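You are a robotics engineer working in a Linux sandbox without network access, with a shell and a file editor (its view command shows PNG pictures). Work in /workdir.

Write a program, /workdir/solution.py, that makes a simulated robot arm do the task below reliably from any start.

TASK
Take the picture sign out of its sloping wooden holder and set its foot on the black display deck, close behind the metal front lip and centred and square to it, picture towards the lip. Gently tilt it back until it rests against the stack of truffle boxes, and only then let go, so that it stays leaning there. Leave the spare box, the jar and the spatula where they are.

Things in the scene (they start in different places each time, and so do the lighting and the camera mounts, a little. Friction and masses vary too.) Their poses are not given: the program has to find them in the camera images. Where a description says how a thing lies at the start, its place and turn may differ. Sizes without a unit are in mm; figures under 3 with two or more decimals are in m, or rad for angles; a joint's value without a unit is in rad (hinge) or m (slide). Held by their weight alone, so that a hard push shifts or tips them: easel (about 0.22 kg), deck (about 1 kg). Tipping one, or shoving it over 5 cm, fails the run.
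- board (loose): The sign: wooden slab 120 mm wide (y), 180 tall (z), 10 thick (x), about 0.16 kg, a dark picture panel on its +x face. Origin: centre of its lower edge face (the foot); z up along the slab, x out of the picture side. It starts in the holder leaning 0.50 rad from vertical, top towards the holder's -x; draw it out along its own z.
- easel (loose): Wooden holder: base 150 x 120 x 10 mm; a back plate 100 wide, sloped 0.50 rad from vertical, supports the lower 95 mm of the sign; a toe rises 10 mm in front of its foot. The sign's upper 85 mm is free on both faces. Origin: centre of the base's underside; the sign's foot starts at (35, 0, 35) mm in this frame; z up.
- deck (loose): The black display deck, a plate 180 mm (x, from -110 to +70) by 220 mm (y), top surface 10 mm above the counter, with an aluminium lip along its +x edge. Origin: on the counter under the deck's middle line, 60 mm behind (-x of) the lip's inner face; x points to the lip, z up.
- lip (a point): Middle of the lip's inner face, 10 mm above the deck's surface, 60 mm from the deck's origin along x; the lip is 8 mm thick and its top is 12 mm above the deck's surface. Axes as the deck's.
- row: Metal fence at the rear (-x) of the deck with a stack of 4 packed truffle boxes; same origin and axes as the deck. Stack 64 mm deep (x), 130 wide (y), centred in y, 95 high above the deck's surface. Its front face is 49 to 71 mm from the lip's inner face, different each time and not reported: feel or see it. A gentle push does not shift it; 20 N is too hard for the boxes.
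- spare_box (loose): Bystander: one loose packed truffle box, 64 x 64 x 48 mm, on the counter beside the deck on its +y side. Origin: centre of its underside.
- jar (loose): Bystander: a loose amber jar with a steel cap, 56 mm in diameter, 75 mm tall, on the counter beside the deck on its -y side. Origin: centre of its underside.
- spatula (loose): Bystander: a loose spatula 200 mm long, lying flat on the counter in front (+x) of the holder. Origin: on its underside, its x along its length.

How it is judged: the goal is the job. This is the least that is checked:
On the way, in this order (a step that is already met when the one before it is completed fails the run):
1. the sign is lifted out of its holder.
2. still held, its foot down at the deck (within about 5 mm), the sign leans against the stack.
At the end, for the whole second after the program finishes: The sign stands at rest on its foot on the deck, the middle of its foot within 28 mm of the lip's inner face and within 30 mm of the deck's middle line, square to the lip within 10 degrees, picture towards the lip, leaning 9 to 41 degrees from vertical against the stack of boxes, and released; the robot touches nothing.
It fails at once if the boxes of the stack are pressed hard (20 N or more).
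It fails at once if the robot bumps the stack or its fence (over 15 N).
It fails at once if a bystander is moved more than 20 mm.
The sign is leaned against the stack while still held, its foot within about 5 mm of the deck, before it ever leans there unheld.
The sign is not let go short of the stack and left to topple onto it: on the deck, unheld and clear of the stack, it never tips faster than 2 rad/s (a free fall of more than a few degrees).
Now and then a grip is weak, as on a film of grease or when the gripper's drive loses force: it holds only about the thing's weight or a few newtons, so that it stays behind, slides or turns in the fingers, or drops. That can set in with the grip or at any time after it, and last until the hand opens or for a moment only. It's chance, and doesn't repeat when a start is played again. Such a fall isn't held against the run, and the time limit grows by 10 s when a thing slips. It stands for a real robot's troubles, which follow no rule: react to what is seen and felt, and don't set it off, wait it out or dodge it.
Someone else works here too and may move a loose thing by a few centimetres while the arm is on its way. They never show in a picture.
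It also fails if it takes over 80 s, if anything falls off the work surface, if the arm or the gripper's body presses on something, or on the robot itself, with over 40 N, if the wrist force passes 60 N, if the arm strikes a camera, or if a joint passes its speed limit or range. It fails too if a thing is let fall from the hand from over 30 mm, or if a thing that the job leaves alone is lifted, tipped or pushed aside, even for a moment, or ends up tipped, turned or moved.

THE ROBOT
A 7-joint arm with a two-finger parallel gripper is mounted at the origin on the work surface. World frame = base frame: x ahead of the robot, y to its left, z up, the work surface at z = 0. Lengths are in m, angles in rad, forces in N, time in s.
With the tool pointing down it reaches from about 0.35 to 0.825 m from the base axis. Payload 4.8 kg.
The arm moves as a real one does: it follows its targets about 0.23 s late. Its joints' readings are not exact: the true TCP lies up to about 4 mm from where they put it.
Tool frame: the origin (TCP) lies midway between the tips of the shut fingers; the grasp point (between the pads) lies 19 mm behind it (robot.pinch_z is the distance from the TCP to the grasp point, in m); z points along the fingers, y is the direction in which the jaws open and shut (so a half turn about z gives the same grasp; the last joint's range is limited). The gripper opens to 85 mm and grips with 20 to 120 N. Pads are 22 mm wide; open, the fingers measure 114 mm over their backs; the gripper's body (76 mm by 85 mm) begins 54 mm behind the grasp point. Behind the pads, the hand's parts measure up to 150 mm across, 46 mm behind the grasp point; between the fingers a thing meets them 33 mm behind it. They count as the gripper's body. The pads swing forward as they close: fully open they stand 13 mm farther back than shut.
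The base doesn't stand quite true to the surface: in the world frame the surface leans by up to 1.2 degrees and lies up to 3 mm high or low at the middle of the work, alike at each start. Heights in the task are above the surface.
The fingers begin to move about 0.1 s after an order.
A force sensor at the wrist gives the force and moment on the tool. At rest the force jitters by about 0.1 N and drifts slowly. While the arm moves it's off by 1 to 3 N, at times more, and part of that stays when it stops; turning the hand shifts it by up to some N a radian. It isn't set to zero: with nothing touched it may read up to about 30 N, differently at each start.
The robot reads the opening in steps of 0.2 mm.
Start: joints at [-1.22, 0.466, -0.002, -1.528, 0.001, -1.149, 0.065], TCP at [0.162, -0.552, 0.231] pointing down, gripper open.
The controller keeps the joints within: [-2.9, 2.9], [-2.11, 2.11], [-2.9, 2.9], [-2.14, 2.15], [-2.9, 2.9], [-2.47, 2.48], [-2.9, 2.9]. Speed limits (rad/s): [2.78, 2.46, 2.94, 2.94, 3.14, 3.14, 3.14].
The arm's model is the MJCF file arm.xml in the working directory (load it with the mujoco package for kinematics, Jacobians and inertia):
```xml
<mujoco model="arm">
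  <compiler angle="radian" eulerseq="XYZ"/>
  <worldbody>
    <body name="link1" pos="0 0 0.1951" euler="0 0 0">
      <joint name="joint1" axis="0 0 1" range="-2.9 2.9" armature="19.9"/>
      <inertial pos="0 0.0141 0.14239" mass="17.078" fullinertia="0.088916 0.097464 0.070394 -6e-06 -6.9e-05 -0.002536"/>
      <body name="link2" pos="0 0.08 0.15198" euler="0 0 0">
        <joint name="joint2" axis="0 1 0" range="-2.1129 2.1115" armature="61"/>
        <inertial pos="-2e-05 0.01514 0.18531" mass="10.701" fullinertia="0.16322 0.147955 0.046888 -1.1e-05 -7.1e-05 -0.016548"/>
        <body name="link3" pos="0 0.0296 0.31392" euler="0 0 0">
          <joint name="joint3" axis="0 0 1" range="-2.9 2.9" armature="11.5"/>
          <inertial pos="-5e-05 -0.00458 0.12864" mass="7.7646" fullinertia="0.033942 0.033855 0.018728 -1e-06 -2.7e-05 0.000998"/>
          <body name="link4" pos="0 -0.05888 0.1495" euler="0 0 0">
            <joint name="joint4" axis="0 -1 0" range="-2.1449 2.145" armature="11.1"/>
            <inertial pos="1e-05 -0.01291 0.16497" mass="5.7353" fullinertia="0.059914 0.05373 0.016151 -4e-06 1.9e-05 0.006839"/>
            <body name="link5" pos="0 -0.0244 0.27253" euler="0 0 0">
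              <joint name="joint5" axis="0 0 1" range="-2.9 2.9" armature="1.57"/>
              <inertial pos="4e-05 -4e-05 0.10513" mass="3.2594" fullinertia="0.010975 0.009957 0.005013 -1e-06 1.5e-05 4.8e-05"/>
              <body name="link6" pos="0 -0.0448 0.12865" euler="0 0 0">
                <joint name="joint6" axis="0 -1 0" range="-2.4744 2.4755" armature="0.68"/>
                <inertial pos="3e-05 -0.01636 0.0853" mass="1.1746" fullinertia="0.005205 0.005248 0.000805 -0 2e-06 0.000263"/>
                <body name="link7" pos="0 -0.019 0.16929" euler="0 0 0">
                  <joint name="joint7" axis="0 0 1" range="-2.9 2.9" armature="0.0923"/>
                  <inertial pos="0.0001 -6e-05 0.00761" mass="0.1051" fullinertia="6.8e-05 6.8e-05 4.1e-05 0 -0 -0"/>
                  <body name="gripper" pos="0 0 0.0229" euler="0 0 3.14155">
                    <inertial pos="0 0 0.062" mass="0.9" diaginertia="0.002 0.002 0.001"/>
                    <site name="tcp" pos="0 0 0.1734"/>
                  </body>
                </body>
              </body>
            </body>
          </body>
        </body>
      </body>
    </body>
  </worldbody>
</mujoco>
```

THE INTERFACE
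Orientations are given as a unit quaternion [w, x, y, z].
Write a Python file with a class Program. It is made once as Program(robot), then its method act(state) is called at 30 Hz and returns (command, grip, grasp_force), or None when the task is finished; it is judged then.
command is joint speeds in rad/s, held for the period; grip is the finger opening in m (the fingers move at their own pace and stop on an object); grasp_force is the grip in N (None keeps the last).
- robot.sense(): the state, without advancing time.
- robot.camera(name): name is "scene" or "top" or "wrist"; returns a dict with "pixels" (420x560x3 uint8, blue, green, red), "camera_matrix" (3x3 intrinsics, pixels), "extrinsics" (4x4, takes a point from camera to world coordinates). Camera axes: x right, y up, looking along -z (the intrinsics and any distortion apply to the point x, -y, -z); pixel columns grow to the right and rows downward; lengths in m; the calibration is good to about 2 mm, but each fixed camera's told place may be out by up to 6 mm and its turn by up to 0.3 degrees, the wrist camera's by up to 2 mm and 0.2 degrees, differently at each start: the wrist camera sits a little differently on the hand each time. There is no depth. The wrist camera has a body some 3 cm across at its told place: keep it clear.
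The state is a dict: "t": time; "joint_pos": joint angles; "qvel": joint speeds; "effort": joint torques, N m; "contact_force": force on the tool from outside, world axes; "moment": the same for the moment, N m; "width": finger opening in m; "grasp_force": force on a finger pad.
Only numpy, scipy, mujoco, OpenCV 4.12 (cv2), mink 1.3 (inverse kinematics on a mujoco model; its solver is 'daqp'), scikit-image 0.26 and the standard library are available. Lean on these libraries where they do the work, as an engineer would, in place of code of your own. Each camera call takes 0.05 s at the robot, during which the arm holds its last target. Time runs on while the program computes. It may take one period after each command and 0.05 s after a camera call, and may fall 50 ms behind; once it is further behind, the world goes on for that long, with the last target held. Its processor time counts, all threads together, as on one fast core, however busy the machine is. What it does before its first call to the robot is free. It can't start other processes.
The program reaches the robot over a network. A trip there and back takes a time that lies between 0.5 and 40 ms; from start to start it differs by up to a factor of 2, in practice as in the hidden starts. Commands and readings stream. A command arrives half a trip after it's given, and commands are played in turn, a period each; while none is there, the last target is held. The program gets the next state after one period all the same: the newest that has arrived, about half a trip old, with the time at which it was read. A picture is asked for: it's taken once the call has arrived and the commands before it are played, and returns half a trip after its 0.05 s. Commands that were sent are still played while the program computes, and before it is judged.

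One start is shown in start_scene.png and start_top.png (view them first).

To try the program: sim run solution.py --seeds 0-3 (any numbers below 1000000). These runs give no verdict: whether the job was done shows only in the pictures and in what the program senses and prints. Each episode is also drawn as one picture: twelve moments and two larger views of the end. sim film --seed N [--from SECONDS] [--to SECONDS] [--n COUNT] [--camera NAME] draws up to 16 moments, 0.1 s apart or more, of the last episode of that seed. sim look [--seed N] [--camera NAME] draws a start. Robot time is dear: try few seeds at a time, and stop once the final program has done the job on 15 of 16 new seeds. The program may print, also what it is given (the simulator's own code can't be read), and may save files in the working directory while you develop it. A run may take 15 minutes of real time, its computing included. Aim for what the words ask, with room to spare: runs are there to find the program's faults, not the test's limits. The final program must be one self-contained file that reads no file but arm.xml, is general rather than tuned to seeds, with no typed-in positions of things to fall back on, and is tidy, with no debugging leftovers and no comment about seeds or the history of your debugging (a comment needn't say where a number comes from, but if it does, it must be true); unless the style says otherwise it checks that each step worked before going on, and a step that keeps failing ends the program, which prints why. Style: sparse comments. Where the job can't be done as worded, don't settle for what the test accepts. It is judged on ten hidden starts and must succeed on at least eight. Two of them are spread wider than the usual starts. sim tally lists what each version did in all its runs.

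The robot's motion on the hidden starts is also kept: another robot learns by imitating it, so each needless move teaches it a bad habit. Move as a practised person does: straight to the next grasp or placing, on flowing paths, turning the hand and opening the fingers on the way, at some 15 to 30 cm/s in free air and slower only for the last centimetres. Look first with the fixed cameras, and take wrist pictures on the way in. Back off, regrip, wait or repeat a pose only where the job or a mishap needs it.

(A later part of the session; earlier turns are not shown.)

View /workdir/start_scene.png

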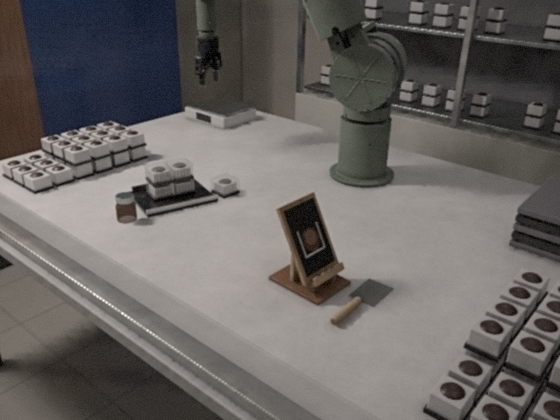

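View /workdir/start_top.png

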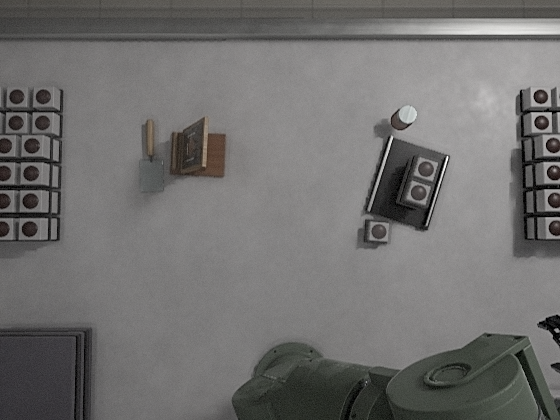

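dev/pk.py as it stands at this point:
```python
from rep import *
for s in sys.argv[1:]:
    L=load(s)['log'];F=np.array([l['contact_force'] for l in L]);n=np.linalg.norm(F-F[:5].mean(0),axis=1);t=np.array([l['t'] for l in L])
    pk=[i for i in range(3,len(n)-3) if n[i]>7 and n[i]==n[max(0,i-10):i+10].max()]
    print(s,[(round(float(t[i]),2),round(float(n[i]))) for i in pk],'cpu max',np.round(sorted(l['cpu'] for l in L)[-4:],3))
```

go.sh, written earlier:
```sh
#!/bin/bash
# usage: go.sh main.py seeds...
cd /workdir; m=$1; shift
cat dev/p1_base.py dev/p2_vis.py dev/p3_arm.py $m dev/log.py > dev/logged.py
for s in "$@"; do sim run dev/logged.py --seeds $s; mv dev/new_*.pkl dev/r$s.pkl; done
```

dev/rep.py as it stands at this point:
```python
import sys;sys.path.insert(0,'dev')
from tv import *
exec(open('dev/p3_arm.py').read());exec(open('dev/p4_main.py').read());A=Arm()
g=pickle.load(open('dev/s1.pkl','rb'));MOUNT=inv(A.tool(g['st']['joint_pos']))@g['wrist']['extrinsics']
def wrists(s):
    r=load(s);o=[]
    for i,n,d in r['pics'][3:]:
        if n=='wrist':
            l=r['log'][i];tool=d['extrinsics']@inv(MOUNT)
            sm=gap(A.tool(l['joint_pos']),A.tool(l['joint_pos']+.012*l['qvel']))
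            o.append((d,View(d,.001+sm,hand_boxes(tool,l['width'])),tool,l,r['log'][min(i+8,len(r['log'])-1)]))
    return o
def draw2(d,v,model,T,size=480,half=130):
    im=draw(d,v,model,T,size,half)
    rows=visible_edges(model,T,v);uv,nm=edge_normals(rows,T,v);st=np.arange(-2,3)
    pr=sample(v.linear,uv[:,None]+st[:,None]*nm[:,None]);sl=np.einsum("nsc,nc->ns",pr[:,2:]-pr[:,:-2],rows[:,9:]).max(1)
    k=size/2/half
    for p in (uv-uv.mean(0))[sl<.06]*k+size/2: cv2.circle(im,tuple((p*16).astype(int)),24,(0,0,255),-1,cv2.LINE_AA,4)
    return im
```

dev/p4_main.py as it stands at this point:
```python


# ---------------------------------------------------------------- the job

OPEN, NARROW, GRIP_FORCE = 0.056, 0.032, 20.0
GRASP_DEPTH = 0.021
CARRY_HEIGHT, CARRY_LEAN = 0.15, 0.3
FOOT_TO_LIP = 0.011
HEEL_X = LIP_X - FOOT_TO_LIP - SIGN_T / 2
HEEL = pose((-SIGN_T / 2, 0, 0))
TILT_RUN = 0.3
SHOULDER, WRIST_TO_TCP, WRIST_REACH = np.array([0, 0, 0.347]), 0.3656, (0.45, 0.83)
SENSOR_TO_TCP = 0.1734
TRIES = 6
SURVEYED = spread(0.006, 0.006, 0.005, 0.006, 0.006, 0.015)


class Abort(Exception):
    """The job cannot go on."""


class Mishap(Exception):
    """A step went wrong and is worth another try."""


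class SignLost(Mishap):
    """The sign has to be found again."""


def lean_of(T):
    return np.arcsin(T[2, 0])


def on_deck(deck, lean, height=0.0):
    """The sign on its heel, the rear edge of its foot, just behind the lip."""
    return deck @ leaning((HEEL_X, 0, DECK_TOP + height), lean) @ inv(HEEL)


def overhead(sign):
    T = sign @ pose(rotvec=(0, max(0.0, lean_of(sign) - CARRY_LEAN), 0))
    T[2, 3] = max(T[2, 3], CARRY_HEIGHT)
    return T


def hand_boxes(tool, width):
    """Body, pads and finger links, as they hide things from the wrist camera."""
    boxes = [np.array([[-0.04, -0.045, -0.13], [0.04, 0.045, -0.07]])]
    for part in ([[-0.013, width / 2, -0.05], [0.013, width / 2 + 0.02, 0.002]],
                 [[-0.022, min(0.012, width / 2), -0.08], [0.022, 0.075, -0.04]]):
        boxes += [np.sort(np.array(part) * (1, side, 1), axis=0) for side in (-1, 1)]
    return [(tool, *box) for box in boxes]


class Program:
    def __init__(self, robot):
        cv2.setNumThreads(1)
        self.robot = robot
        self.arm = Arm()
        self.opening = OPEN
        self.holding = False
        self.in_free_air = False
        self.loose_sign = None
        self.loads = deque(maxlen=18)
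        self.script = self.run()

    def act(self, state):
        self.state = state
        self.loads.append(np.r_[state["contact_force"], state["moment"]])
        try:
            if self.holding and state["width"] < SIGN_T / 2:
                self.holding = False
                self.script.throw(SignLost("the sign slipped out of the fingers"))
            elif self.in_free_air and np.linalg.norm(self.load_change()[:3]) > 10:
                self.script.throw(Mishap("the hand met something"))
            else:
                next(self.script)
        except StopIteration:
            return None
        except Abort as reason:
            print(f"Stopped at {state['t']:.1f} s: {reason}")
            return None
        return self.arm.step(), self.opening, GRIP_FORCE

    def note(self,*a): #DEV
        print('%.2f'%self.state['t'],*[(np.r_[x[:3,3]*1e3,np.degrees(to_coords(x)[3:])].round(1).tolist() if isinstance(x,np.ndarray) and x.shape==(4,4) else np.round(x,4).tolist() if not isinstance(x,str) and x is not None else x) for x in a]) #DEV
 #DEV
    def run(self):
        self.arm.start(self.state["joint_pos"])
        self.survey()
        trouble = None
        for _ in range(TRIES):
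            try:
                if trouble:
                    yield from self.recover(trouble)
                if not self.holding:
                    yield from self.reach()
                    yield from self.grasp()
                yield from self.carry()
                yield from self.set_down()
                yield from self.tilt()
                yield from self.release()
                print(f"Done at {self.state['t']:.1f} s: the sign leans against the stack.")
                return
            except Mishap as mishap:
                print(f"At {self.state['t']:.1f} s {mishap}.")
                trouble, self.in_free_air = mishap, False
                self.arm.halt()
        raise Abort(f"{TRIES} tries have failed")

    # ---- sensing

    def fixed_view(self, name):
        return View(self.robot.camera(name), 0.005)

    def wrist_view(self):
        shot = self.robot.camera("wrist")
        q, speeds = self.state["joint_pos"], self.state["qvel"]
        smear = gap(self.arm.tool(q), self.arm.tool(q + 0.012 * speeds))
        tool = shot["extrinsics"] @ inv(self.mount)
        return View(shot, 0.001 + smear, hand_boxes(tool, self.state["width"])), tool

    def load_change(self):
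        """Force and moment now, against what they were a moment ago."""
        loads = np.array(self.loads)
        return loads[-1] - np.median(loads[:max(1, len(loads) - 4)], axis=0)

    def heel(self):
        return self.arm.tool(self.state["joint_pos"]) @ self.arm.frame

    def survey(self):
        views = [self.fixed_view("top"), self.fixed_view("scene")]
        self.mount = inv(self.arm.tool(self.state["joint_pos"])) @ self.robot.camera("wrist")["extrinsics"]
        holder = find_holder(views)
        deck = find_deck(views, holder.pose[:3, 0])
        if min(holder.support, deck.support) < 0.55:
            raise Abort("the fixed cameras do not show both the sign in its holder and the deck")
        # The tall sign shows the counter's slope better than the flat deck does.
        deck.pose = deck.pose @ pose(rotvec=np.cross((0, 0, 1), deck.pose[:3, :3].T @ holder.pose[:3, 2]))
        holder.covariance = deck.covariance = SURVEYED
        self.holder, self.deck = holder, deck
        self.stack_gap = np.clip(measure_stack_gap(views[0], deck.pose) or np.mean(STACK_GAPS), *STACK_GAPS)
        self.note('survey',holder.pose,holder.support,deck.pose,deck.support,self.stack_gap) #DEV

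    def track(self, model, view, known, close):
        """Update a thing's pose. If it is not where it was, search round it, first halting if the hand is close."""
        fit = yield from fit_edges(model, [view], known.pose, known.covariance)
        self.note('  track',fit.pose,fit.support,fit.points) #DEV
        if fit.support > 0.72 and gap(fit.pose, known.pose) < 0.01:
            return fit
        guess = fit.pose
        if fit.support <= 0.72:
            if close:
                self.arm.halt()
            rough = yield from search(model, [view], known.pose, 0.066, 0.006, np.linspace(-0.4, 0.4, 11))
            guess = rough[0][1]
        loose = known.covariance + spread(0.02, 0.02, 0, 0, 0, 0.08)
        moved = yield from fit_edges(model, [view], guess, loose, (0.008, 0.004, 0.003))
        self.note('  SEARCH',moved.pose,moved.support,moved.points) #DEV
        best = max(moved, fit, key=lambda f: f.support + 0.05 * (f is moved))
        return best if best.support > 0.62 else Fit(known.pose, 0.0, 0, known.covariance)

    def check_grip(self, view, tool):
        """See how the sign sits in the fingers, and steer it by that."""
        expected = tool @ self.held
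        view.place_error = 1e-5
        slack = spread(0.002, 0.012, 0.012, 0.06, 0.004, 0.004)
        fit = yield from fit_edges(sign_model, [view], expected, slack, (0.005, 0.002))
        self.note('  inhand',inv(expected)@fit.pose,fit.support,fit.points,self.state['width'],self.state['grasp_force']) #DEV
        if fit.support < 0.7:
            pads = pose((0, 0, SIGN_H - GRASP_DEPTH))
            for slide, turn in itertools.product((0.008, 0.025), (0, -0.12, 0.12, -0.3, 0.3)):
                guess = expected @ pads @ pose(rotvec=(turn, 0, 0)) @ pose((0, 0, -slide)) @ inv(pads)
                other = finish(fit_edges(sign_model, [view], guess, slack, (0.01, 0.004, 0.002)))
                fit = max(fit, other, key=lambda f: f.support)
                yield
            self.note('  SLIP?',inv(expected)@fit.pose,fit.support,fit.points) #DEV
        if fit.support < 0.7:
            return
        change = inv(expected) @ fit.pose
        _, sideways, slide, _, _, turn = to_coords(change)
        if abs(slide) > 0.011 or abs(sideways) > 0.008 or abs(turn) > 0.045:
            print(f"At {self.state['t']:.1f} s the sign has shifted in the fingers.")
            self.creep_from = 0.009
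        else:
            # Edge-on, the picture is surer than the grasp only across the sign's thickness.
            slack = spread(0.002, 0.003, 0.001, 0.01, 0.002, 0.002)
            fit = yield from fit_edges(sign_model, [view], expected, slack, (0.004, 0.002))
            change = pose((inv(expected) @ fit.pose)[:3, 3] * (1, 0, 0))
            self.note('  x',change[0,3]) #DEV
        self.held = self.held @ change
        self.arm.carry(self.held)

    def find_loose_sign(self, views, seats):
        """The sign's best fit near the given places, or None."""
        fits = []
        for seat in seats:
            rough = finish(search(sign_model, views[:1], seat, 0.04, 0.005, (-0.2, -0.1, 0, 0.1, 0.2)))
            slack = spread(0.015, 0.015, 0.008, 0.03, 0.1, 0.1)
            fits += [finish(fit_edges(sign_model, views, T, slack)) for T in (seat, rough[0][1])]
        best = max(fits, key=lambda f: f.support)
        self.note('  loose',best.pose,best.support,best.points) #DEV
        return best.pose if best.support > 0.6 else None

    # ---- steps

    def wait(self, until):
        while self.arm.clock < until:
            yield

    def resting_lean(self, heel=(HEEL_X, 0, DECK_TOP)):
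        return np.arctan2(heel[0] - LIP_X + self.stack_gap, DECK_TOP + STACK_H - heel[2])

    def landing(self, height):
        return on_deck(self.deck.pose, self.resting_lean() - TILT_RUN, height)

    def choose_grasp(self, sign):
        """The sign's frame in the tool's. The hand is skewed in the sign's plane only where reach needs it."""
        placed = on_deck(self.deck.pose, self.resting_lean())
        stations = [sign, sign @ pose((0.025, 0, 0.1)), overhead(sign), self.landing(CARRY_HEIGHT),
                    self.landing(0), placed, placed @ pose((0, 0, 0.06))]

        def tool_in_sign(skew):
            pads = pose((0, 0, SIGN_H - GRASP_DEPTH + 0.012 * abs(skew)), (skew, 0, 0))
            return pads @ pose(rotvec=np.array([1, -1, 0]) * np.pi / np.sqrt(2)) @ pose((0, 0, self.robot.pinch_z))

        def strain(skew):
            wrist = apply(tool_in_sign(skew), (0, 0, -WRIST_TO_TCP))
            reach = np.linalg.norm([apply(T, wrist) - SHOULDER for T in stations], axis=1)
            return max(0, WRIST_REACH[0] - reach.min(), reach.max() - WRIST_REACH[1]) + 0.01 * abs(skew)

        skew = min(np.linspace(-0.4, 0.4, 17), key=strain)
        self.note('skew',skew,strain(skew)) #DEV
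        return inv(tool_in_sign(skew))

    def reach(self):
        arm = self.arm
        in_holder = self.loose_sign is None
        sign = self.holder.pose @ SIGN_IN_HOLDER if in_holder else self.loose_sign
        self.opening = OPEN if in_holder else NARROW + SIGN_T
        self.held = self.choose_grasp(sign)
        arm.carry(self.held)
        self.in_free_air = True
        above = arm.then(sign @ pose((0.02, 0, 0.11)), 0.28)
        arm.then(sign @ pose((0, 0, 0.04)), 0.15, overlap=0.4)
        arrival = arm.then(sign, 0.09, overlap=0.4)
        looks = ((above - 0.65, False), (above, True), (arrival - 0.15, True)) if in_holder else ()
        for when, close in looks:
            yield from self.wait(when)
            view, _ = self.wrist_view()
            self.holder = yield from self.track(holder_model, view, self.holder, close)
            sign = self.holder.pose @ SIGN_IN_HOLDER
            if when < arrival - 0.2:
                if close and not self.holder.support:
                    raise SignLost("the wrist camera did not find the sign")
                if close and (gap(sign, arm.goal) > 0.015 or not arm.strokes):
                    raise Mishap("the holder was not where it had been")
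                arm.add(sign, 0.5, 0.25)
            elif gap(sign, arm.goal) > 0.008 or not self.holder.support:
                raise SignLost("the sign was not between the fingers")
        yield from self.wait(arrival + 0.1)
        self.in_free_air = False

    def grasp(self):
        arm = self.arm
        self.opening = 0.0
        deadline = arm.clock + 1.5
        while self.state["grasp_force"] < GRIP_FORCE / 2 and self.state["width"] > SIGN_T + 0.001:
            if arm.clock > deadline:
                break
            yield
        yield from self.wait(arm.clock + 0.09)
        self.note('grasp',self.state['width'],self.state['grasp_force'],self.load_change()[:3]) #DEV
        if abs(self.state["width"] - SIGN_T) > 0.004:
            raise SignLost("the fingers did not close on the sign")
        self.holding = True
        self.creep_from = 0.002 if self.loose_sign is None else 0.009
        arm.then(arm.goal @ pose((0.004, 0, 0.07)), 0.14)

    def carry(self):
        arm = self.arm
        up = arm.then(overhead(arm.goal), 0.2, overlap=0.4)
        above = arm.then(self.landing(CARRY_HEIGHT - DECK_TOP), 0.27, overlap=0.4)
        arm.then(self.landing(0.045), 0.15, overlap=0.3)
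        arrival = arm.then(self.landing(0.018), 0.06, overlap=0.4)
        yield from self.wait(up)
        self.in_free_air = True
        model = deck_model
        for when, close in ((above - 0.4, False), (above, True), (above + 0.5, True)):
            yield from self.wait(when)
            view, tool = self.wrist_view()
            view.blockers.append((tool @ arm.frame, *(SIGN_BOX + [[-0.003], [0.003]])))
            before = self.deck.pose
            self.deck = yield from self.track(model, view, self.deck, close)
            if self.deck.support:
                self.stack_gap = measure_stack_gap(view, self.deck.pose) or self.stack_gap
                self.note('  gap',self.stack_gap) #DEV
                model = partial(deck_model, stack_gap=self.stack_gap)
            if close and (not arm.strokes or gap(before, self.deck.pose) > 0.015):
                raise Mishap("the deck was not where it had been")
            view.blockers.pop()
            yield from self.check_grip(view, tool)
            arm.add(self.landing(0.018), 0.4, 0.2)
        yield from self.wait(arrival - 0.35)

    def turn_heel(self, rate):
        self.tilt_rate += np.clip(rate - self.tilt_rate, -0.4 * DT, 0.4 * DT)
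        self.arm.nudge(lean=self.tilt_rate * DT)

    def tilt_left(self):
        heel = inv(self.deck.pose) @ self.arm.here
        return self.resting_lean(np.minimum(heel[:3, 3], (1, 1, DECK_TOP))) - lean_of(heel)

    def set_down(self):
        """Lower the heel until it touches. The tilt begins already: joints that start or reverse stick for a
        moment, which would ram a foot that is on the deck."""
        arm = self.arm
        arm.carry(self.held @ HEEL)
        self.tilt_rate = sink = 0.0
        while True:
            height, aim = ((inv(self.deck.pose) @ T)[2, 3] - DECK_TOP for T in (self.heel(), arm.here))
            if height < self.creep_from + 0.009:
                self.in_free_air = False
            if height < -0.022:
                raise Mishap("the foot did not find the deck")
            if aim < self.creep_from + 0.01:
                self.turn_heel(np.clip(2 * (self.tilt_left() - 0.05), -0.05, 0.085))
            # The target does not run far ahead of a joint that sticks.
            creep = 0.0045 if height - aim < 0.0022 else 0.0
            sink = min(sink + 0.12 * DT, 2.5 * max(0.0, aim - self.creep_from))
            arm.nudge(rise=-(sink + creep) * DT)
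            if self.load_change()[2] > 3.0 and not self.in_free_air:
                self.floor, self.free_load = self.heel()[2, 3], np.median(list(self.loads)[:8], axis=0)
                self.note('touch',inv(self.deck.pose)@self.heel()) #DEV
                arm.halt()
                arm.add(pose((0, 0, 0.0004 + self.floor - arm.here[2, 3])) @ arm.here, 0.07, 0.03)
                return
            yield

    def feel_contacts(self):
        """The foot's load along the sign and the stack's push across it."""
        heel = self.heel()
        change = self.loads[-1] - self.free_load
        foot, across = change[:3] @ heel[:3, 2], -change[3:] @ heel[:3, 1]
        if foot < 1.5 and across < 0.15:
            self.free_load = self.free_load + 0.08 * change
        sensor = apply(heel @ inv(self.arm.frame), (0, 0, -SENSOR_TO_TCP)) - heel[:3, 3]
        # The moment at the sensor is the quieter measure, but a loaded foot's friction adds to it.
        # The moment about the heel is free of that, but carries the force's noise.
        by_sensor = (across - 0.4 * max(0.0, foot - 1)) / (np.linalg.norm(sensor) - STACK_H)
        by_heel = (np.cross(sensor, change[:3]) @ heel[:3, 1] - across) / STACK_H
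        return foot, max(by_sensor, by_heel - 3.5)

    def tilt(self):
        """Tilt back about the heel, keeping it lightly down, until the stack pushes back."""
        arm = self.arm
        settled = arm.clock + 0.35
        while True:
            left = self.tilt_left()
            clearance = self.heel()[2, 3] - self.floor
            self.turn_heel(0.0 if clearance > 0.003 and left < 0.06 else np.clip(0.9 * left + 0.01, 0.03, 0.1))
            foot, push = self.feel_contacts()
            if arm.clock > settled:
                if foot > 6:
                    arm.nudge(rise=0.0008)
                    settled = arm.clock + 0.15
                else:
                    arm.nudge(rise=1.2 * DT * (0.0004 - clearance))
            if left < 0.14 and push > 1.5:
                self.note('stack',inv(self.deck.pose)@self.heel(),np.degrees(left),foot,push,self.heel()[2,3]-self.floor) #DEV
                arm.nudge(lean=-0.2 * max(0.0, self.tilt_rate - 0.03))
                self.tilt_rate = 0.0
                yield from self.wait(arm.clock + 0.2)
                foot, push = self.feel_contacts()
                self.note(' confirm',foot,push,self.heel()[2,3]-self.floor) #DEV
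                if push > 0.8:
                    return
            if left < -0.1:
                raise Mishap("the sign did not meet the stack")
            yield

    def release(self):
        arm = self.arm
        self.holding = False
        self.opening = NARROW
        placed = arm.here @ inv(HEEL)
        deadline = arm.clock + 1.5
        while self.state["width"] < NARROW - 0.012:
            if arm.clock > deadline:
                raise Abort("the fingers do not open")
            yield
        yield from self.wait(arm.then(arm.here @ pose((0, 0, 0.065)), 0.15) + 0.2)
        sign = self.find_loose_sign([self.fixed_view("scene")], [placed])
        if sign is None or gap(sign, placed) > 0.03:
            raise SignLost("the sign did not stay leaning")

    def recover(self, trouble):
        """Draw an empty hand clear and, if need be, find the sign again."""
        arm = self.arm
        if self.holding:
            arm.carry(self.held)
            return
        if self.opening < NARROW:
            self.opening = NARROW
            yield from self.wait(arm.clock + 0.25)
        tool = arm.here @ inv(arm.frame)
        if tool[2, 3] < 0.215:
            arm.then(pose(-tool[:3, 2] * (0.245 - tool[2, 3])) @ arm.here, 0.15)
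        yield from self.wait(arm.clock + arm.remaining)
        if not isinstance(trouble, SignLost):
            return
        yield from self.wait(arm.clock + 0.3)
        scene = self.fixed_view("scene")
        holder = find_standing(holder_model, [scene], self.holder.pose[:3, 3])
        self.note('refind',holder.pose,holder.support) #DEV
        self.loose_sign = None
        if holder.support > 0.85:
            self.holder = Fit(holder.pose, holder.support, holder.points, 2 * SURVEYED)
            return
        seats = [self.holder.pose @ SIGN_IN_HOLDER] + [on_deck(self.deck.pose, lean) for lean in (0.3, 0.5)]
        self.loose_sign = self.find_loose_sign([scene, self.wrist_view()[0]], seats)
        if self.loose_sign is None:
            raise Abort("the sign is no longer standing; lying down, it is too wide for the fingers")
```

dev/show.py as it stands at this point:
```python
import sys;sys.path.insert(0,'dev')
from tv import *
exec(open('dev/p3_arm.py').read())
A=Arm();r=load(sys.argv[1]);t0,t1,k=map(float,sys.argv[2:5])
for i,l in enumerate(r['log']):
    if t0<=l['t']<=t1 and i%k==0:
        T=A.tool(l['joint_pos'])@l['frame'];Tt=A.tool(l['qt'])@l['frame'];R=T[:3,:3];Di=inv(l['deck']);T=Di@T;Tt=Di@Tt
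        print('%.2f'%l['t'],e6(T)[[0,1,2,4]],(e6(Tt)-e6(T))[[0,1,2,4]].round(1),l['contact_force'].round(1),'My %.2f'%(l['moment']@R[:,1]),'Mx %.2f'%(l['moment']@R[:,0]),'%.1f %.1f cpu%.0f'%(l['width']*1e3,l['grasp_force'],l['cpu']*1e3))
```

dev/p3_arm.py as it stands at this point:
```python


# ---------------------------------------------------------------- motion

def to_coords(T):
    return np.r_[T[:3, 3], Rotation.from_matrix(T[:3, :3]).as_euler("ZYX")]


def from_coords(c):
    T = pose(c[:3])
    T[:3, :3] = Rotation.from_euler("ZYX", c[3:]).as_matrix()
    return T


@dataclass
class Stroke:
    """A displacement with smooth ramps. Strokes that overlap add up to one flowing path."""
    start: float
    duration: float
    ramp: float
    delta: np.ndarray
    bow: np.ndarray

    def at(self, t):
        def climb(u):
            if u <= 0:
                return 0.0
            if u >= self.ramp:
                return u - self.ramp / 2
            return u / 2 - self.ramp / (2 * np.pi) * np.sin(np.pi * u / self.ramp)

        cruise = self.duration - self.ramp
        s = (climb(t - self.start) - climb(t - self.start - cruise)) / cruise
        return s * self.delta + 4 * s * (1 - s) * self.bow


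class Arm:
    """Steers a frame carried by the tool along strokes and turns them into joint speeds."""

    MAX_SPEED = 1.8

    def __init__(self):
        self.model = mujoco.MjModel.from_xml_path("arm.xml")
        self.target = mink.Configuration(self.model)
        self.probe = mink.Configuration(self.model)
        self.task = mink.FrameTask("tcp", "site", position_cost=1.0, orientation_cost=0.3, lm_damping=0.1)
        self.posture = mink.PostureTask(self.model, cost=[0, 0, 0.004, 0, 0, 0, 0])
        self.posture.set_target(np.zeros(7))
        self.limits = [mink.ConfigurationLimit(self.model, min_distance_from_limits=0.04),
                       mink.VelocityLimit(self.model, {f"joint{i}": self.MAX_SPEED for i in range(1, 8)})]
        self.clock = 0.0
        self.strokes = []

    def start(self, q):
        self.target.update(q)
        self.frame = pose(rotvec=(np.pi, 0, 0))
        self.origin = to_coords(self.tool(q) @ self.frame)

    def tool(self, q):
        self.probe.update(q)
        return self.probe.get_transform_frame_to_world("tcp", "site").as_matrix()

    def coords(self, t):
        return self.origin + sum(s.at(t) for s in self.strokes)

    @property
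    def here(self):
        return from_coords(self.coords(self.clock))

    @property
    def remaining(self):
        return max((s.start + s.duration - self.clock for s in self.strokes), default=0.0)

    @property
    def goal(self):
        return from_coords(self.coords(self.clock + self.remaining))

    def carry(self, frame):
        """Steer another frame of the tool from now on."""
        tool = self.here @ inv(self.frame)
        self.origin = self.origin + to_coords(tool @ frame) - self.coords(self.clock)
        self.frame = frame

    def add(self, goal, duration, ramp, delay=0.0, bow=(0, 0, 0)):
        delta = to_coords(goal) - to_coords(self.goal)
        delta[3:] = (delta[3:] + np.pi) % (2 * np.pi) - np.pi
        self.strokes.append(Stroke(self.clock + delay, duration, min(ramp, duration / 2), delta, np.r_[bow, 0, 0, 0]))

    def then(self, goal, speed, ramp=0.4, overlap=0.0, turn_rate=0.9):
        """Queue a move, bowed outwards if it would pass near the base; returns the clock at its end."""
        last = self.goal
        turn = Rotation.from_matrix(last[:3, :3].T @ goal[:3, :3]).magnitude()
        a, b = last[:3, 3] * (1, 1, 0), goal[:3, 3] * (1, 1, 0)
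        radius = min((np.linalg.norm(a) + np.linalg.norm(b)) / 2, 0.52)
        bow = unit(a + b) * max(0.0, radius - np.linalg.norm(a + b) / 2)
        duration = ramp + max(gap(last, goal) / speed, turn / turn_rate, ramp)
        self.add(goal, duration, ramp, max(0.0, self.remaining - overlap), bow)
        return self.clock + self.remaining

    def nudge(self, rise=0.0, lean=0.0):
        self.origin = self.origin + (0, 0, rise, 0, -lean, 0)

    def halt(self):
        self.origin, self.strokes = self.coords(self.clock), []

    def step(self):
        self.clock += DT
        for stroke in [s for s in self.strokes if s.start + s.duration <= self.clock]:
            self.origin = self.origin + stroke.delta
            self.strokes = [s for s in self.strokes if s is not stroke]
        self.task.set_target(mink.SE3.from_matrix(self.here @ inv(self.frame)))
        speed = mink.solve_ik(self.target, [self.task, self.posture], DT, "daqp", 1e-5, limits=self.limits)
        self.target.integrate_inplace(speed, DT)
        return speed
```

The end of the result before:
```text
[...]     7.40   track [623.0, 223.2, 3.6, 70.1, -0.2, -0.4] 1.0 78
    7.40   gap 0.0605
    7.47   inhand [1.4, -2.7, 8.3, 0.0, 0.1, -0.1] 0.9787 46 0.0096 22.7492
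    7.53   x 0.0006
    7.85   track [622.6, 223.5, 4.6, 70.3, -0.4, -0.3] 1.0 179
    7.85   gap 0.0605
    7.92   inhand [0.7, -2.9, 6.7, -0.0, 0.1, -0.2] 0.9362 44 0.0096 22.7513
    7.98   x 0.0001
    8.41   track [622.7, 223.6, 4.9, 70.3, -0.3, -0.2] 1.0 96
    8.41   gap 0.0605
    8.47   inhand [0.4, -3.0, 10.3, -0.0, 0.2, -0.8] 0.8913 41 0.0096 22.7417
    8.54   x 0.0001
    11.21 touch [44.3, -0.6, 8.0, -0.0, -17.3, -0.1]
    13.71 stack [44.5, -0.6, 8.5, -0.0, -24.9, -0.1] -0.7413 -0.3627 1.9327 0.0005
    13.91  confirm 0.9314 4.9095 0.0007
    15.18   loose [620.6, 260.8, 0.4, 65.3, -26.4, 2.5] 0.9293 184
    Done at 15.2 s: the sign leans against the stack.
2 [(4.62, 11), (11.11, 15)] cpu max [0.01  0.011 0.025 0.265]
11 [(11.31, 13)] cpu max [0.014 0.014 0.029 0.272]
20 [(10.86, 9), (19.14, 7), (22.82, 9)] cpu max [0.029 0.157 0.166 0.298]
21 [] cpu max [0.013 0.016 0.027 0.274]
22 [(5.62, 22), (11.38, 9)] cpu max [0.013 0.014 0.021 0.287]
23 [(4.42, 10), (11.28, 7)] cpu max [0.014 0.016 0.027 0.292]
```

```bash
cd /workdir; python - <<'E'
p='dev/p4_main.py';s=open(p).read()
s=s.replace('''        sign = self.find_loose_sign([self.fixed_view("scene")], [placed])
        if sign is None or gap(sign, placed) > 0.03:
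''','''        slack = spread(0.004, 0.002, 0.002, 0.01, 0.06, 0.02)
        fit = finish(fit_edges(sign_model, [self.fixed_view("scene")], placed, slack, (0.016, 0.01, 0.005, 0.003)))
        self.note('final',inv(self.deck.pose)@fit.pose,fit.support) #DEV
        if fit.support < 0.55:
''')
s=s.replace("if abs(slide) > 0.011 or abs(sideways) > 0.008","if slide < -0.011 or abs(sideways) > 0.008")
s=s.replace("0.002 if self.loose_sign","0.001 if self.loose_sign").replace("0.9 * left + 0.01","0.9 * left + 0.018")
s=s.replace('Mishap("the hand met something")','SignLost("the hand met something")')
s=s.replace('''        if tool[2, 3] < 0.215:
            arm.then(pose(-tool[:3, 2] * (0.245 - tool[2, 3])) @ arm.here, 0.15)
        yield from self.wait(arm.clock + arm.remaining)
        if not isinstance(trouble, SignLost):
            return
        yield from self.wait(arm.clock + 0.3)
''','''        yield from self.wait(arm.then(pose(-tool[:3, 2] * max(0.02, 0.245 - tool[2, 3])) @ arm.here, 0.15) + 0.25)
''').replace('''        if self.opening < NARROW:
''','''        if not isinstance(trouble, SignLost):
            return
        if self.opening < NARROW:
''')
open(p,'w').write(s)
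E
cat > dev/t13.py <<'E'
from rep import *
for s in (20,22):
    L=load(s)['log'];P=np.array([A.tool(l['joint_pos'])[:3,3] for l in L]);t=np.array([l['t'] for l in L])
    v=np.linalg.norm(P[3:]-P[:-3],axis=1)/(t[3:]-t[:-3]);print(s,(v[::4][:115]*100).round().astype(int))
# final check on logged pictures
for s in (2,11,20,21,22,23):
    r=load(s);i,n,d=[p for p in r['pics'][3:] if p[1]=='scene'][0]
    k=max(j for j in range(i) if r['log'][j]['width']<.011);l=r['log'][k];placed=A.tool(l['qt'])@l['frame']@inv(HEEL)
    sl=spread(0.004, 0.002, 0.002, 0.01, 0.06, 0.02);v=View(d,.005)
    print(s,[round(finish(fit_edges(sign_model,[v],placed@T,sl,(.016,.01,.005,.003))).support,2) for T in (np.eye(4),pose(rotvec=(0,-.9,0)),pose(rotvec=(0,1.9,0)),pose((0,.05,0)))])
# reach
class R: pinch_z=.0187
rng=np.random.default_rng(0);q0=np.array([-1.22, 0.466, -0.002, -1.528, 0.001, -1.149, 0.065]);Program.note=lambda *a:None
for n in range(60):
    sg=rng.choice([-1,1])
    def pl(sg):
        r=rng.choice([.40,.44,.74,.78]);a=sg*rng.uniform(.15,.72);return pose((r*np.cos(a),r*np.sin(a),0),(0,0,np.radians(90+rng.uniform(-32,32))))
    H,D=pl(sg),pl(-sg);p=Program(R());a=p.arm;a.start(q0);p.deck=Fit(D,1,1,0);p.stack_gap=rng.uniform(.049,.071);S=H@SIGN_IN_HOLDER
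    a.carry(p.choose_grasp(S));sk=np.degrees(np.arcsin(a.frame[2,1]));E=[];vm=0;j7=0
    def go():
        global vm,j7
        e=0
        while a.remaining>0:
            v=a.step();vm=max(vm,abs(v).max());T=A.tool(a.target.q)@a.frame;e=max(e,gap(T,a.here));j7=max(j7,abs(a.target.q[[4,5,6]]).max())
        E.append(round(e*1e3,1))
    a.then(S@pose((.02,0,.11)),.28);go();a.then(S,.15);go();a.then(S@pose((0,0,.07)),.14);a.then(overhead(a.goal),.2,overlap=.4);a.then(p.landing(.14),.27,overlap=.4);go();a.then(p.landing(0),.15);go();a.then(on_deck(D,p.resting_lean()),.1,turn_rate=.1);go();a.then(a.here@pose((0,0,.065)),.15);go()
    if max(E)>1.5 or vm>1.5: print(e6(H)[[0,1,3]],e6(D)[[0,1,3]],round(sk),E,round(vm,2),round(j7,2))
E
python dev/t13.py | sed 's/np.float64//g'
```

View /workdir/pics/film_30_20.png

```text
20 [ 0  0  5 21 28 27 27 27 26 26 26 26 26 26 26 26 27 27 28 29 24 26 31 30 18 11 15 14 11  9  7  3  1  0  0  0  0  0  1  6 16 17 14 14 16 13 14 23 26 25 26 26 25 19 17  9
  7 13 14 14 10  7  5  5  5  3  2  3  3  2  1  1  1  1  1  1  1  1  2  1  1  1  1  1  1  1  1  1  1  1  1  1  0  0  0  0  0  0  0  0  0  0  0  1  0  1  4 11 16 12  4  1
  0  1  4]
22 [ 0  0  5 21 28 28 28 28 27 27 27 26 26 26 26 26 26 26 26 26 26 27 22 24 27 26 16 11 12 15 12 10  7  3  1  0  0  0  0  0  0  6 16 19 15 14 16 12 15 24 27 25 25 25 20 19
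 10  5 11 16 15  9  7  6  6  5  3  2  3  3  2  2  1  1  1  1  1  1  1  1  1  1  2  1  1  1  1  1  1  1  1  1  1  1  0  0  0  0  0  0  0  0  0  1  0  1  4 12 16 12  4]
2 [0.97, 0.36, 0.25, 0.33]
11 [0.95, 0.35, 0.22, 0.29]
20 [0.86, 0.29, 0.25, 0.27]
21 [0.88, 0.37, 0.25, 0.24]
22 [0.95, 0.36, 0.23, 0.32]
23 [0.92, 0.39, 0.21, 0.37]
[ 699.  -346.2  117.8] [604.4 427.   58.2] -23 [(22.2), (21.0), (12.6), (0.0), (0.0), (0.1)] 1.8 2.43
[ 592.  -507.9  101.9] [668.  402.6  82.9] -23 [(20.4), (18.8), (8.8), (0.0), (0.0), (0.1)] 1.8 2.43
[666.5 321.5  77.9] [ 673.6 -306.4  114.9] -23 [(0.1), (0.0), (0.4), (0.0), (0.0), (0.6)] 1.8 2.04
[391.1 201.5  78.6] [ 697.  -248.6   83.1] 6 [(0.1), (0.1), (0.2), (0.0), (0.0), (0.5)] 1.8 2.12
[ 724.2 -289.7   70.7] [391.9  80.1  95.1] 0 [(0.4), (0.1), (0.3), (0.0), (0.0), (0.0)] 1.73 1.92
[770.2 123.  113.3] [ 307.1 -256.3   67.5] -6 [(1.7), (1.2), (0.3), (0.0), (0.0), (0.0)] 1.8 1.99
[358.4 255.2  88.7] [ 749.1 -217.4  109.3] -6 [(0.1), (0.2), (0.5), (0.0), (7.0), (13.1)] 1.8 2.03
[ 747.9 -221.4  114.8] [423.  121.1  66. ] -9 [(23.3), (21.4), (12.0), (0.0), (0.1), (0.1)] 1.8 2.12
[ 696.1 -251.1  121.7] [716.2 186.1 114.3] -23 [(9.5), (7.7), (4.7), (0.0), (0.0), (0.0)] 1.8 2.43
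[344.7 202.9 103.7] [ 725.7 -286.   116.3] -9 [(0.1), (0.2), (0.2), (0.0), (6.5), (15.9)] 1.8 2.01
[425.1 113.6  95. ] [ 651.8 -350.4  119.6] -9 [(0.1), (0.1), (0.2), (0.0), (0.0), (0.9)] 1.8 2.09
[369.5 239.   69.3] [ 727.3 -136.7  104.5] 11 [(0.2), (0.1), (0.3), (0.0), (1.4), (7.6)] 1.8 2.14
[361.5 250.8  88.8] [ 637.7 -449.2   96.6] -6 [(0.1), (0.2), (0.4), (0.0), (5.5), (13.6)] 1.8 2.02
[ 766.4 -145.2  111.4] [377.7 131.7 121.6] -11 [(11.7), (9.7), (7.0), (0.0), (0.0), (0.0)] 1.8 2.43
[ 603.1 -428.8  120.8] [369.7 152.7 120.7] -20 [(26.9), (25.0), (13.6), (0.0), (0.0), (0.0)] 1.8 2.43
[368.2 240.9 116.5] [ 675.3 -302.7  113.3] -14 [(0.1), (0.1), (0.2), (0.0), (0.0), (2.7)] 1.8 2.07
[ 615.6 -479.    95.3] [373.8 232.1  94.4] -11 [(22.1), (20.2), (10.4), (0.0), (0.0), (0.0)] 1.8 2.43
[ 637.7 -449.1  121.8] [695.2 253.6  68.9] -23 [(35.7), (34.1), (23.4), (0.0), (0.0), (0.0)] 1.8 2.12
```

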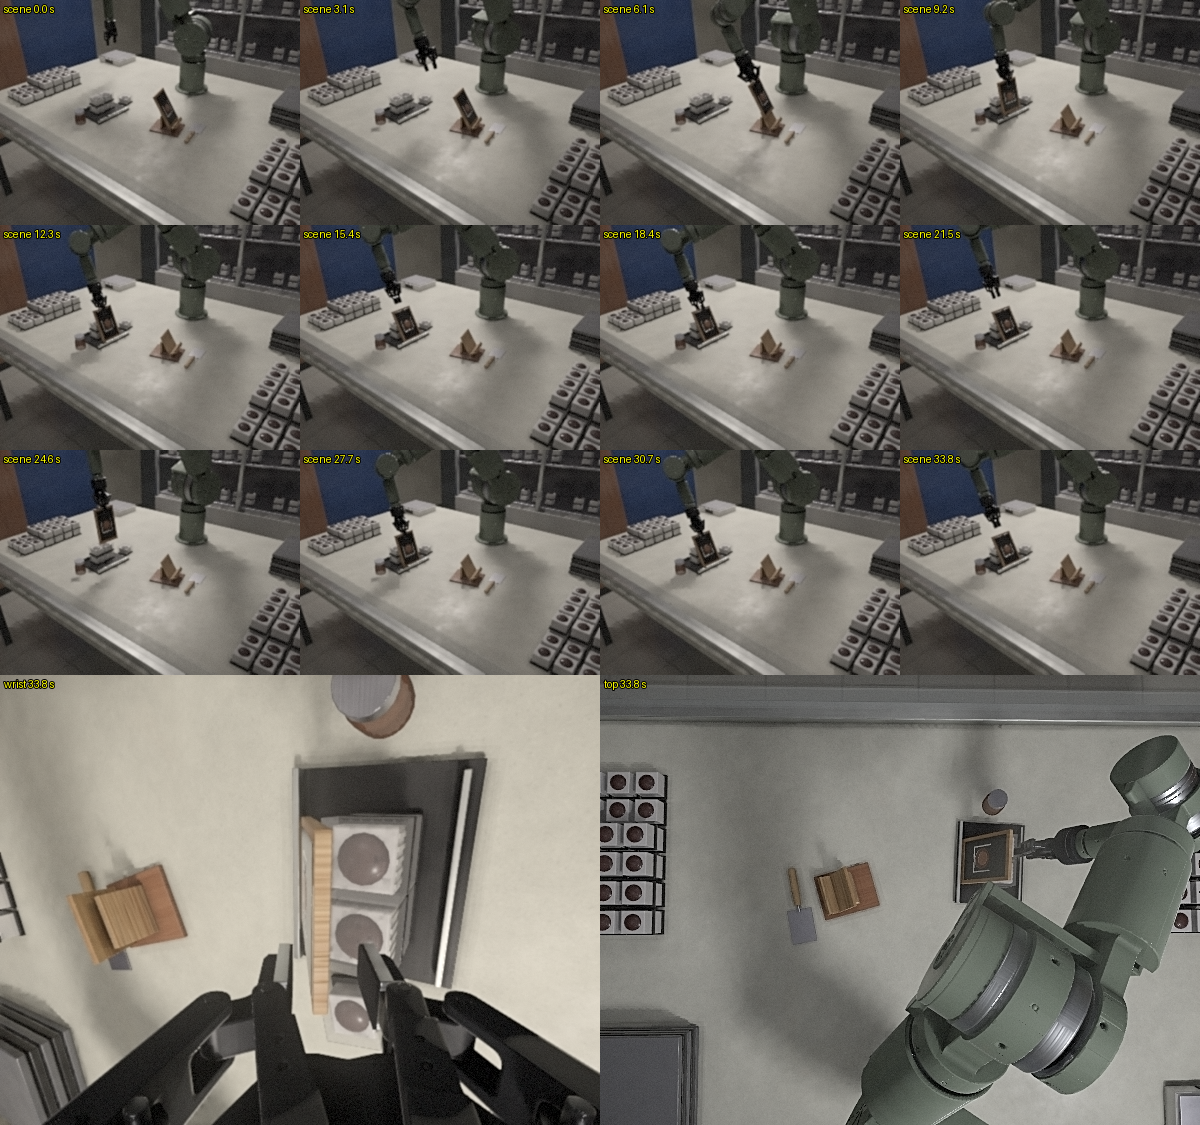

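```bash
cd /workdir; python - <<'E'
p='dev/p3_arm.py';s=open(p).read()
s=s.replace('''"arm.xml")
''','''"arm.xml")
        self.model.jnt_range[3, 1] = -0.15  # the elbow never straightens or flips
''')
open(p,'w').write(s)
p='dev/p4_main.py';s=open(p).read()
s=s.replace('''        stations = [sign, sign @ pose((0.025, 0, 0.1)), overhead(sign), self.landing(CARRY_HEIGHT),
                    self.landing(0), placed, placed @ pose((0, 0, 0.06))]
''','''        stations = [sign @ pose((0, 0, 0.03)), self.landing(0), placed,
                    sign @ pose((0, 0, 0.1)), overhead(sign), self.landing(CARRY_HEIGHT), placed @ pose((0, 0, 0.06))]
        weights = np.array([4, 4, 4, 1, 1, 1, 1])
''').replace('''            return max(0, WRIST_REACH[0] - reach.min(), reach.max() - WRIST_REACH[1]) + 0.01 * abs(skew)
''','''            return weights @ (reach - np.clip(reach, *WRIST_REACH)) ** 2 + 2e-4 * abs(skew)
''').replace("np.linspace(-0.4, 0.4, 17)","np.linspace(-0.55, 0.55, 23)").replace("(0.45, 0.83)","(0.44, 0.835)")
open(p,'w').write(s)
p='dev/t13.py';s=open(p).read()
s="from rep import *\n"+s[s.index("# reach"):]
s=s.replace("for n in range(60):","ST=np.load('dev/starts.npy')\nfor n in range(120):").replace("H,D=pl(sg),pl(-sg);","H,D=(pl(sg),pl(-sg)) if n<60 else [pose((*ST[n-60,k:k+2]/1e3,0),(0,0,np.radians(ST[n-60,k+2]))) for k in(0,4)];").replace("if max(E)>1.5 or vm>1.5: print(","if max(E)>1.5 or n>=60 and abs(sk)>1: print(n,")
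open(p,'w').write(s)
E
python dev/t13.py | sed 's/np.float64//g'
```

```text
1 [ 699.  -346.2  117.8] [604.4 427.   58.2] -32 [(13.6), (12.8), (5.6), (0.0), (1.7), (0.9)] 1.8 2.86
4 [ 592.  -507.9  101.9] [668.  402.6  82.9] -32 [(11.5), (10.5), (11.5), (0.0), (0.1), (0.3)] 1.8 1.98
15 [358.4 255.2  88.7] [ 749.1 -217.4  109.3] -3 [(0.1), (0.2), (0.3), (0.0), (5.3), (13.9)] 1.8 2.13
19 [ 747.9 -221.4  114.8] [423.  121.1  66. ] -6 [(25.6), (24.7), (57.8), (0.0), (0.1), (0.1)] 1.8 2.15
28 [344.7 202.9 103.7] [ 725.7 -286.   116.3] -6 [(0.1), (0.1), (0.2), (0.0), (4.6), (10.8)] 1.8 2.12
32 [369.5 239.   69.3] [ 727.3 -136.7  104.5] 11 [(0.2), (0.1), (0.3), (0.0), (0.2), (3.1)] 1.8 2.21
37 [361.5 250.8  88.8] [ 637.7 -449.2   96.6] -3 [(0.1), (0.2), (0.2), (0.0), (5.4), (14.2)] 1.8 2.14
38 [ 766.4 -145.2  111.4] [377.7 131.7 121.6] -11 [(11.2), (10.1), (4.2), (0.2), (0.0), (0.0)] 1.8 2.05
42 [ 603.1 -428.8  120.8] [369.7 152.7 120.7] -9 [(33.1), (32.9), (41.8), (0.2), (0.0), (0.0)] 1.8 2.23
43 [368.2 240.9 116.5] [ 675.3 -302.7  113.3] -11 [(0.1), (0.1), (0.2), (0.0), (0.0), (3.5)] 1.8 2.03
46 [ 615.6 -479.    95.3] [373.8 232.1  94.4] -6 [(27.4), (26.2), (40.7), (0.0), (0.0), (0.1)] 1.8 2.17
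47 [ 637.7 -449.1  121.8] [695.2 253.6  68.9] -32 [(29.7), (28.0), (17.3), (0.1), (0.2), (0.2)] 1.8 2.86
60 [ 661.6 -212.5  104.1] [527.8 282.7  69.4] -11 [(0.3), (0.1), (0.2), (0.0), (0.0), (0.1)] 1.47 1.84
62 [ 484.6 -297.4   90.2] [432.5 316.5  79.5] 3 [(0.1), (0.0), (0.1), (0.0), (0.0), (0.0)] 0.93 1.82
67 [ 577.1 -334.9  105.6] [595.8 352.   96.2] -20 [(0.3), (0.0), (0.1), (0.0), (0.0), (0.0)] 1.46 1.82
71 [ 520.3 -344.6  104.8] [420.4 124.   93.8] -3 [(0.3), (0.1), (0.1), (0.0), (0.0), (0.0)] 1.55 2.07
89 [397.5 280.9  82.1] [ 501.2 -250.   103.3] 9 [(0.1), (0.0), (0.2), (0.0), (0.0), (0.0)] 1.08 1.76
109 [ 538.4 -318.7  104.7] [501.8  80.8  95. ] -6 [(0.2), (0.1), (0.1), (0.0), (0.0), (0.0)] 1.41 1.97
```

```bash
cd /workdir; python - <<'E'
s=open('dev/p4_main.py').read()
s=s.replace('''        self.note('skew',skew''','''        if np.linalg.norm(apply(sign @ tool_in_sign(skew), (0, 0, -WRIST_TO_TCP)) - SHOULDER) > ARM_LENGTH:
            raise Abort("the sign is out of reach")
        self.note('skew',skew''').replace("SENSOR_TO_TCP = 0.1734","ARM_LENGTH, SENSOR_TO_TCP = 0.865, 0.1734")
open('dev/p4_main.py','w').write(s)
open('dev/fa.py','w').write(s+'''
_t=Program.track
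def track(self,model,view,known,close):
    self.k=getattr(self,'k',0)+1
    if self.k==2 or self.holding and close and not hasattr(self,'dd'):
        if self.holding: self.dd=1
        known.pose=known.pose@pose((-.025,.022,0),(0,0,.12));print('INJECT')
    return (yield from _t(self,model,view,known,close))
Program.track=track
''')
open('dev/fb.py','w').write(s.replace("        if np.linalg.norm(apply(sign @ tool_in_sign","        skew=-.4\n        if np.linalg.norm(apply(sign @ tool_in_sign"))
open('dev/fc.py','w').write(s+'''
_g=Program.grasp
def grasp(self):
    P=pose((0,0,.16));G=self.arm.goal
    yield from self.wait(self.arm.then(G@P@pose((0,0,.018),(.12,0,0))@inv(P),.1)+.3)
    yield from _g(self)
    self.arm.add(G@pose((0.004,0,.07))@P@pose((0,0,.018),(.12,0,0))@inv(P),.9,.4)
Program.grasp=grasp
''')
E
(dev/go.sh dev/fa.py 24; dev/go.sh dev/fb.py 25; dev/go.sh dev/fc.py 26) | grep -v '^1 run\| x \|gap'; python dev/pk.py 24 25 26
```

```text
seed 24: stopped at 12.11 s: the force at the wrist passed 60 N (12.11 s, 0.18 s of it while the program computed)
  peaks (forces smoothed over 0.04 s; joint_speed as a share of its limit): {'wrist_N': 61.63, 'joint_speed': 0.26}
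  printed:
    0.00 survey [569.5, 114.6, 0.2, 68.9, 0.1, -0.4] 1.0 [535.7, -110.1, -1.4, 86.2, 0.2, -0.4] 0.9283 0.049
    0.00 skew 0.0 0.0
    3.05   track [572.6, 116.1, -0.1, 69.5, 0.2, -0.7] 0.9512 78
    INJECT
    3.58   track [543.2, 100.4, -0.3, 76.3, 0.3, -0.7] 0.0 0
    4.10   SEARCH [573.0, 115.3, -0.4, 69.6, 0.0, -0.7] 1.0 60
    At 4.1 s the holder was not where it had been.
    4.10 skew 0.0 0.0
    4.42   track [573.0, 115.0, -0.3, 69.5, -0.0, -0.7] 1.0 57
    5.14   track [573.0, 115.0, -0.3, 69.5, -0.1, -0.7] 1.0 58
    5.96   track [573.1, 114.9, -0.0, 69.5, -0.1, -0.7] 0.9762 41
    6.62 grasp 0.0096 24.4141 [0.0615, 0.1874, -1.1326]
    8.38   track [537.5, -110.1, -0.3, 86.1, 0.2, -0.4] 1.0 92
    8.44   inhand [2.3, -11.1, 2.6, 0.0, 0.1, -3.2] 0.383 18 0.0096 24.3871
    8.78   SLIP? [2.5, 43.8, 20.6, 0.0, 0.1, 15.1] 0.9375 15
    At 8.8 s the sign has shifted in the fingers.
    INJECT
    8.93   track [521.6, -128.0, 0.2, 93.1, 0.3, -0.5] 0.2124 24
    9.39   SEARCH [537.5, -109.6, -0.1, 86.2, 0.2, -0.4] 0.9821 110
    At 9.4 s the deck was not where it had been.
    10.38   track [537.6, -109.4, 0.1, 86.2, 0.2, -0.4] 0.8571 36
    10.44   inhand [0.1, -1.4, 2.2, -0.0, 0.0, -0.5] 1.0 16 0.0096 24.3712
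    10.82   track [537.6, -109.3, 0.3, 86.2, 0.2, -0.4] 1.0 52
    10.89   inhand [0.2, -1.5, 3.8, -0.0, 0.0, -0.6] 1.0 16 0.0096 24.3912
    11.38   track [537.6, -109.1, 1.1, 86.2, 0.1, -0.4] 1.0 52
    11.44   inhand [0.1, -1.5, 2.1, -0.0, 0.0, -0.6] 0.9375 15 0.0096 24.3893
    At 11.9 s the hand met something.
seed 24 drawn, picture: /workdir/pics/film_34_24.png
seed 25: ran (16.22 s, 0.18 s of it while the program computed)
  peaks (forces smoothed over 0.04 s; joint_speed as a share of its limit): {'wrist_N': 9.89, 'joint_speed': 0.47}
  printed:
    0.00 survey [488.8, -352.0, 0.3, 96.2, 0.2, 0.6] 0.9898 [464.0, 94.3, -3.2, 80.8, 0.3, 0.5] 0.956 0.067
    0.00 skew -0.4 0.0858
    1.82   track [494.4, -348.3, 1.1, 97.0, 0.2, 0.4] 0.9884 85
    2.53   track [493.9, -347.7, 1.1, 97.0, 0.1, 0.2] 1.0 33
    3.35   track [493.9, -347.8, 1.4, 97.0, 0.1, 0.1] 1.0 32
    4.02 grasp 0.0098 22.3001 [-0.1949, -0.4641, -1.1785]
    6.90   track [465.5, 98.2, 1.3, 80.6, 0.3, 0.5] 1.0 43
    6.97   inhand [2.1, 2.1, 6.2, 0.0, 0.1, -0.0] 1.0 20 0.0098 22.2023
    7.36   track [466.2, 98.7, 0.4, 80.5, 0.2, 0.4] 1.0 80
    7.42   inhand [0.4, 2.1, 7.4, 0.0, 0.0, -0.1] 1.0 20 0.0098 22.2256
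    7.91   track [466.2, 99.1, 1.2, 80.5, 0.2, 0.4] 1.0 55
    7.97   inhand [0.4, 1.6, 6.5, 0.0, 0.0, -0.2] 1.0 20 0.0098 22.2222
    12.04 touch [44.2, -0.7, 7.7, 0.1, -24.6, -0.1]
    13.41 stack [44.4, -0.6, 9.0, 0.2, -27.3, -0.1] 0.1003 0.4601 1.5892 0.0014
    13.61  confirm 1.5996 6.381 0.0009
    14.88 final [47.6, 0.7, 9.5, -1.7, -29.9, 0.5] 0.8434
    Done at 14.9 s: the sign leans against the stack.
seed 25 drawn, picture: /workdir/pics/film_35_25.png
seed 26: ran (17.29 s, 0.18 s of it while the program computed)
  peaks (forces smoothed over 0.04 s; joint_speed as a share of its limit): {'wrist_N': 5.11, 'joint_speed': 0.29}
  printed:
    0.00 survey [627.9, -277.2, -2.4, 72.3, -0.1, -0.4] 1.0 [565.0, 188.4, -2.4, 94.2, 0.0, -0.4] 0.935 0.0665
    0.00 skew 0.0 0.0
    2.18   track [633.1, -270.4, 1.9, 72.1, -0.2, 0.0] 0.9492 112
    2.90   track [632.2, -270.6, 1.4, 72.3, -0.2, 0.0] 1.0 59
    3.72   track [630.7, -272.1, 1.5, 72.4, -0.2, 0.0] 1.0 39
    5.52 grasp 0.0096 24.55 [-0.4589, 0.1908, -1.9235]
    8.47   track [563.8, 192.2, -1.7, 94.4, 0.0, -0.4] 0.9126 94
    8.54   inhand [1.2, -16.4, -6.7, -0.0, 0.1, -6.4] 0.617 29 0.0096 24.4823
    8.88   SLIP? [0.9, -18.6, -11.6, -0.0, 0.0, -7.4] 0.9787 46
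    At 8.9 s the sign has shifted in the fingers.
    9.03   track [563.5, 188.7, -5.5, 94.4, -0.1, -0.5] 0.8743 160
    9.09   inhand [0.0, -0.6, -1.6, 0.0, -0.1, -0.3] 0.8776 43 0.0096 24.4759
    9.47   track [563.0, 188.3, -2.5, 94.4, -0.1, -0.5] 1.0 88
    9.54   inhand [-0.5, -1.1, -3.0, -0.0, -0.0, -0.6] 1.0 49 0.0096 24.4425
    12.11 touch [43.5, -2.8, 14.6, -0.1, -21.0, -0.3]
    13.71 stack [44.3, 1.6, 14.8, -0.2, -27.6, 0.2] 0.6368 0.6136 1.6342 0.0002
    13.91  confirm -0.8784 -0.2381 0.0005
    14.47 stack [44.4, -0.5, 15.6, -0.1, -28.6, -0.0] -0.2994 0.3885 2.1804 0.001
    14.68  confirm 1.3357 6.0355 0.0008
    15.94 final [47.8, 0.6, 14.9, -1.0, -30.9, 0.7] 0.9495
    Done at 15.9 s: the sign leans against the stack.
seed 26 drawn, picture: /workdir/pics/film_36_26.png
24 [] cpu max [0.014 0.015 0.015 0.294]
25 [(12.18, 11), (13.61, 7)] cpu max [0.013 0.015 0.016 0.296]
26 [] cpu max [0.012 0.013 0.016 0.298]
```

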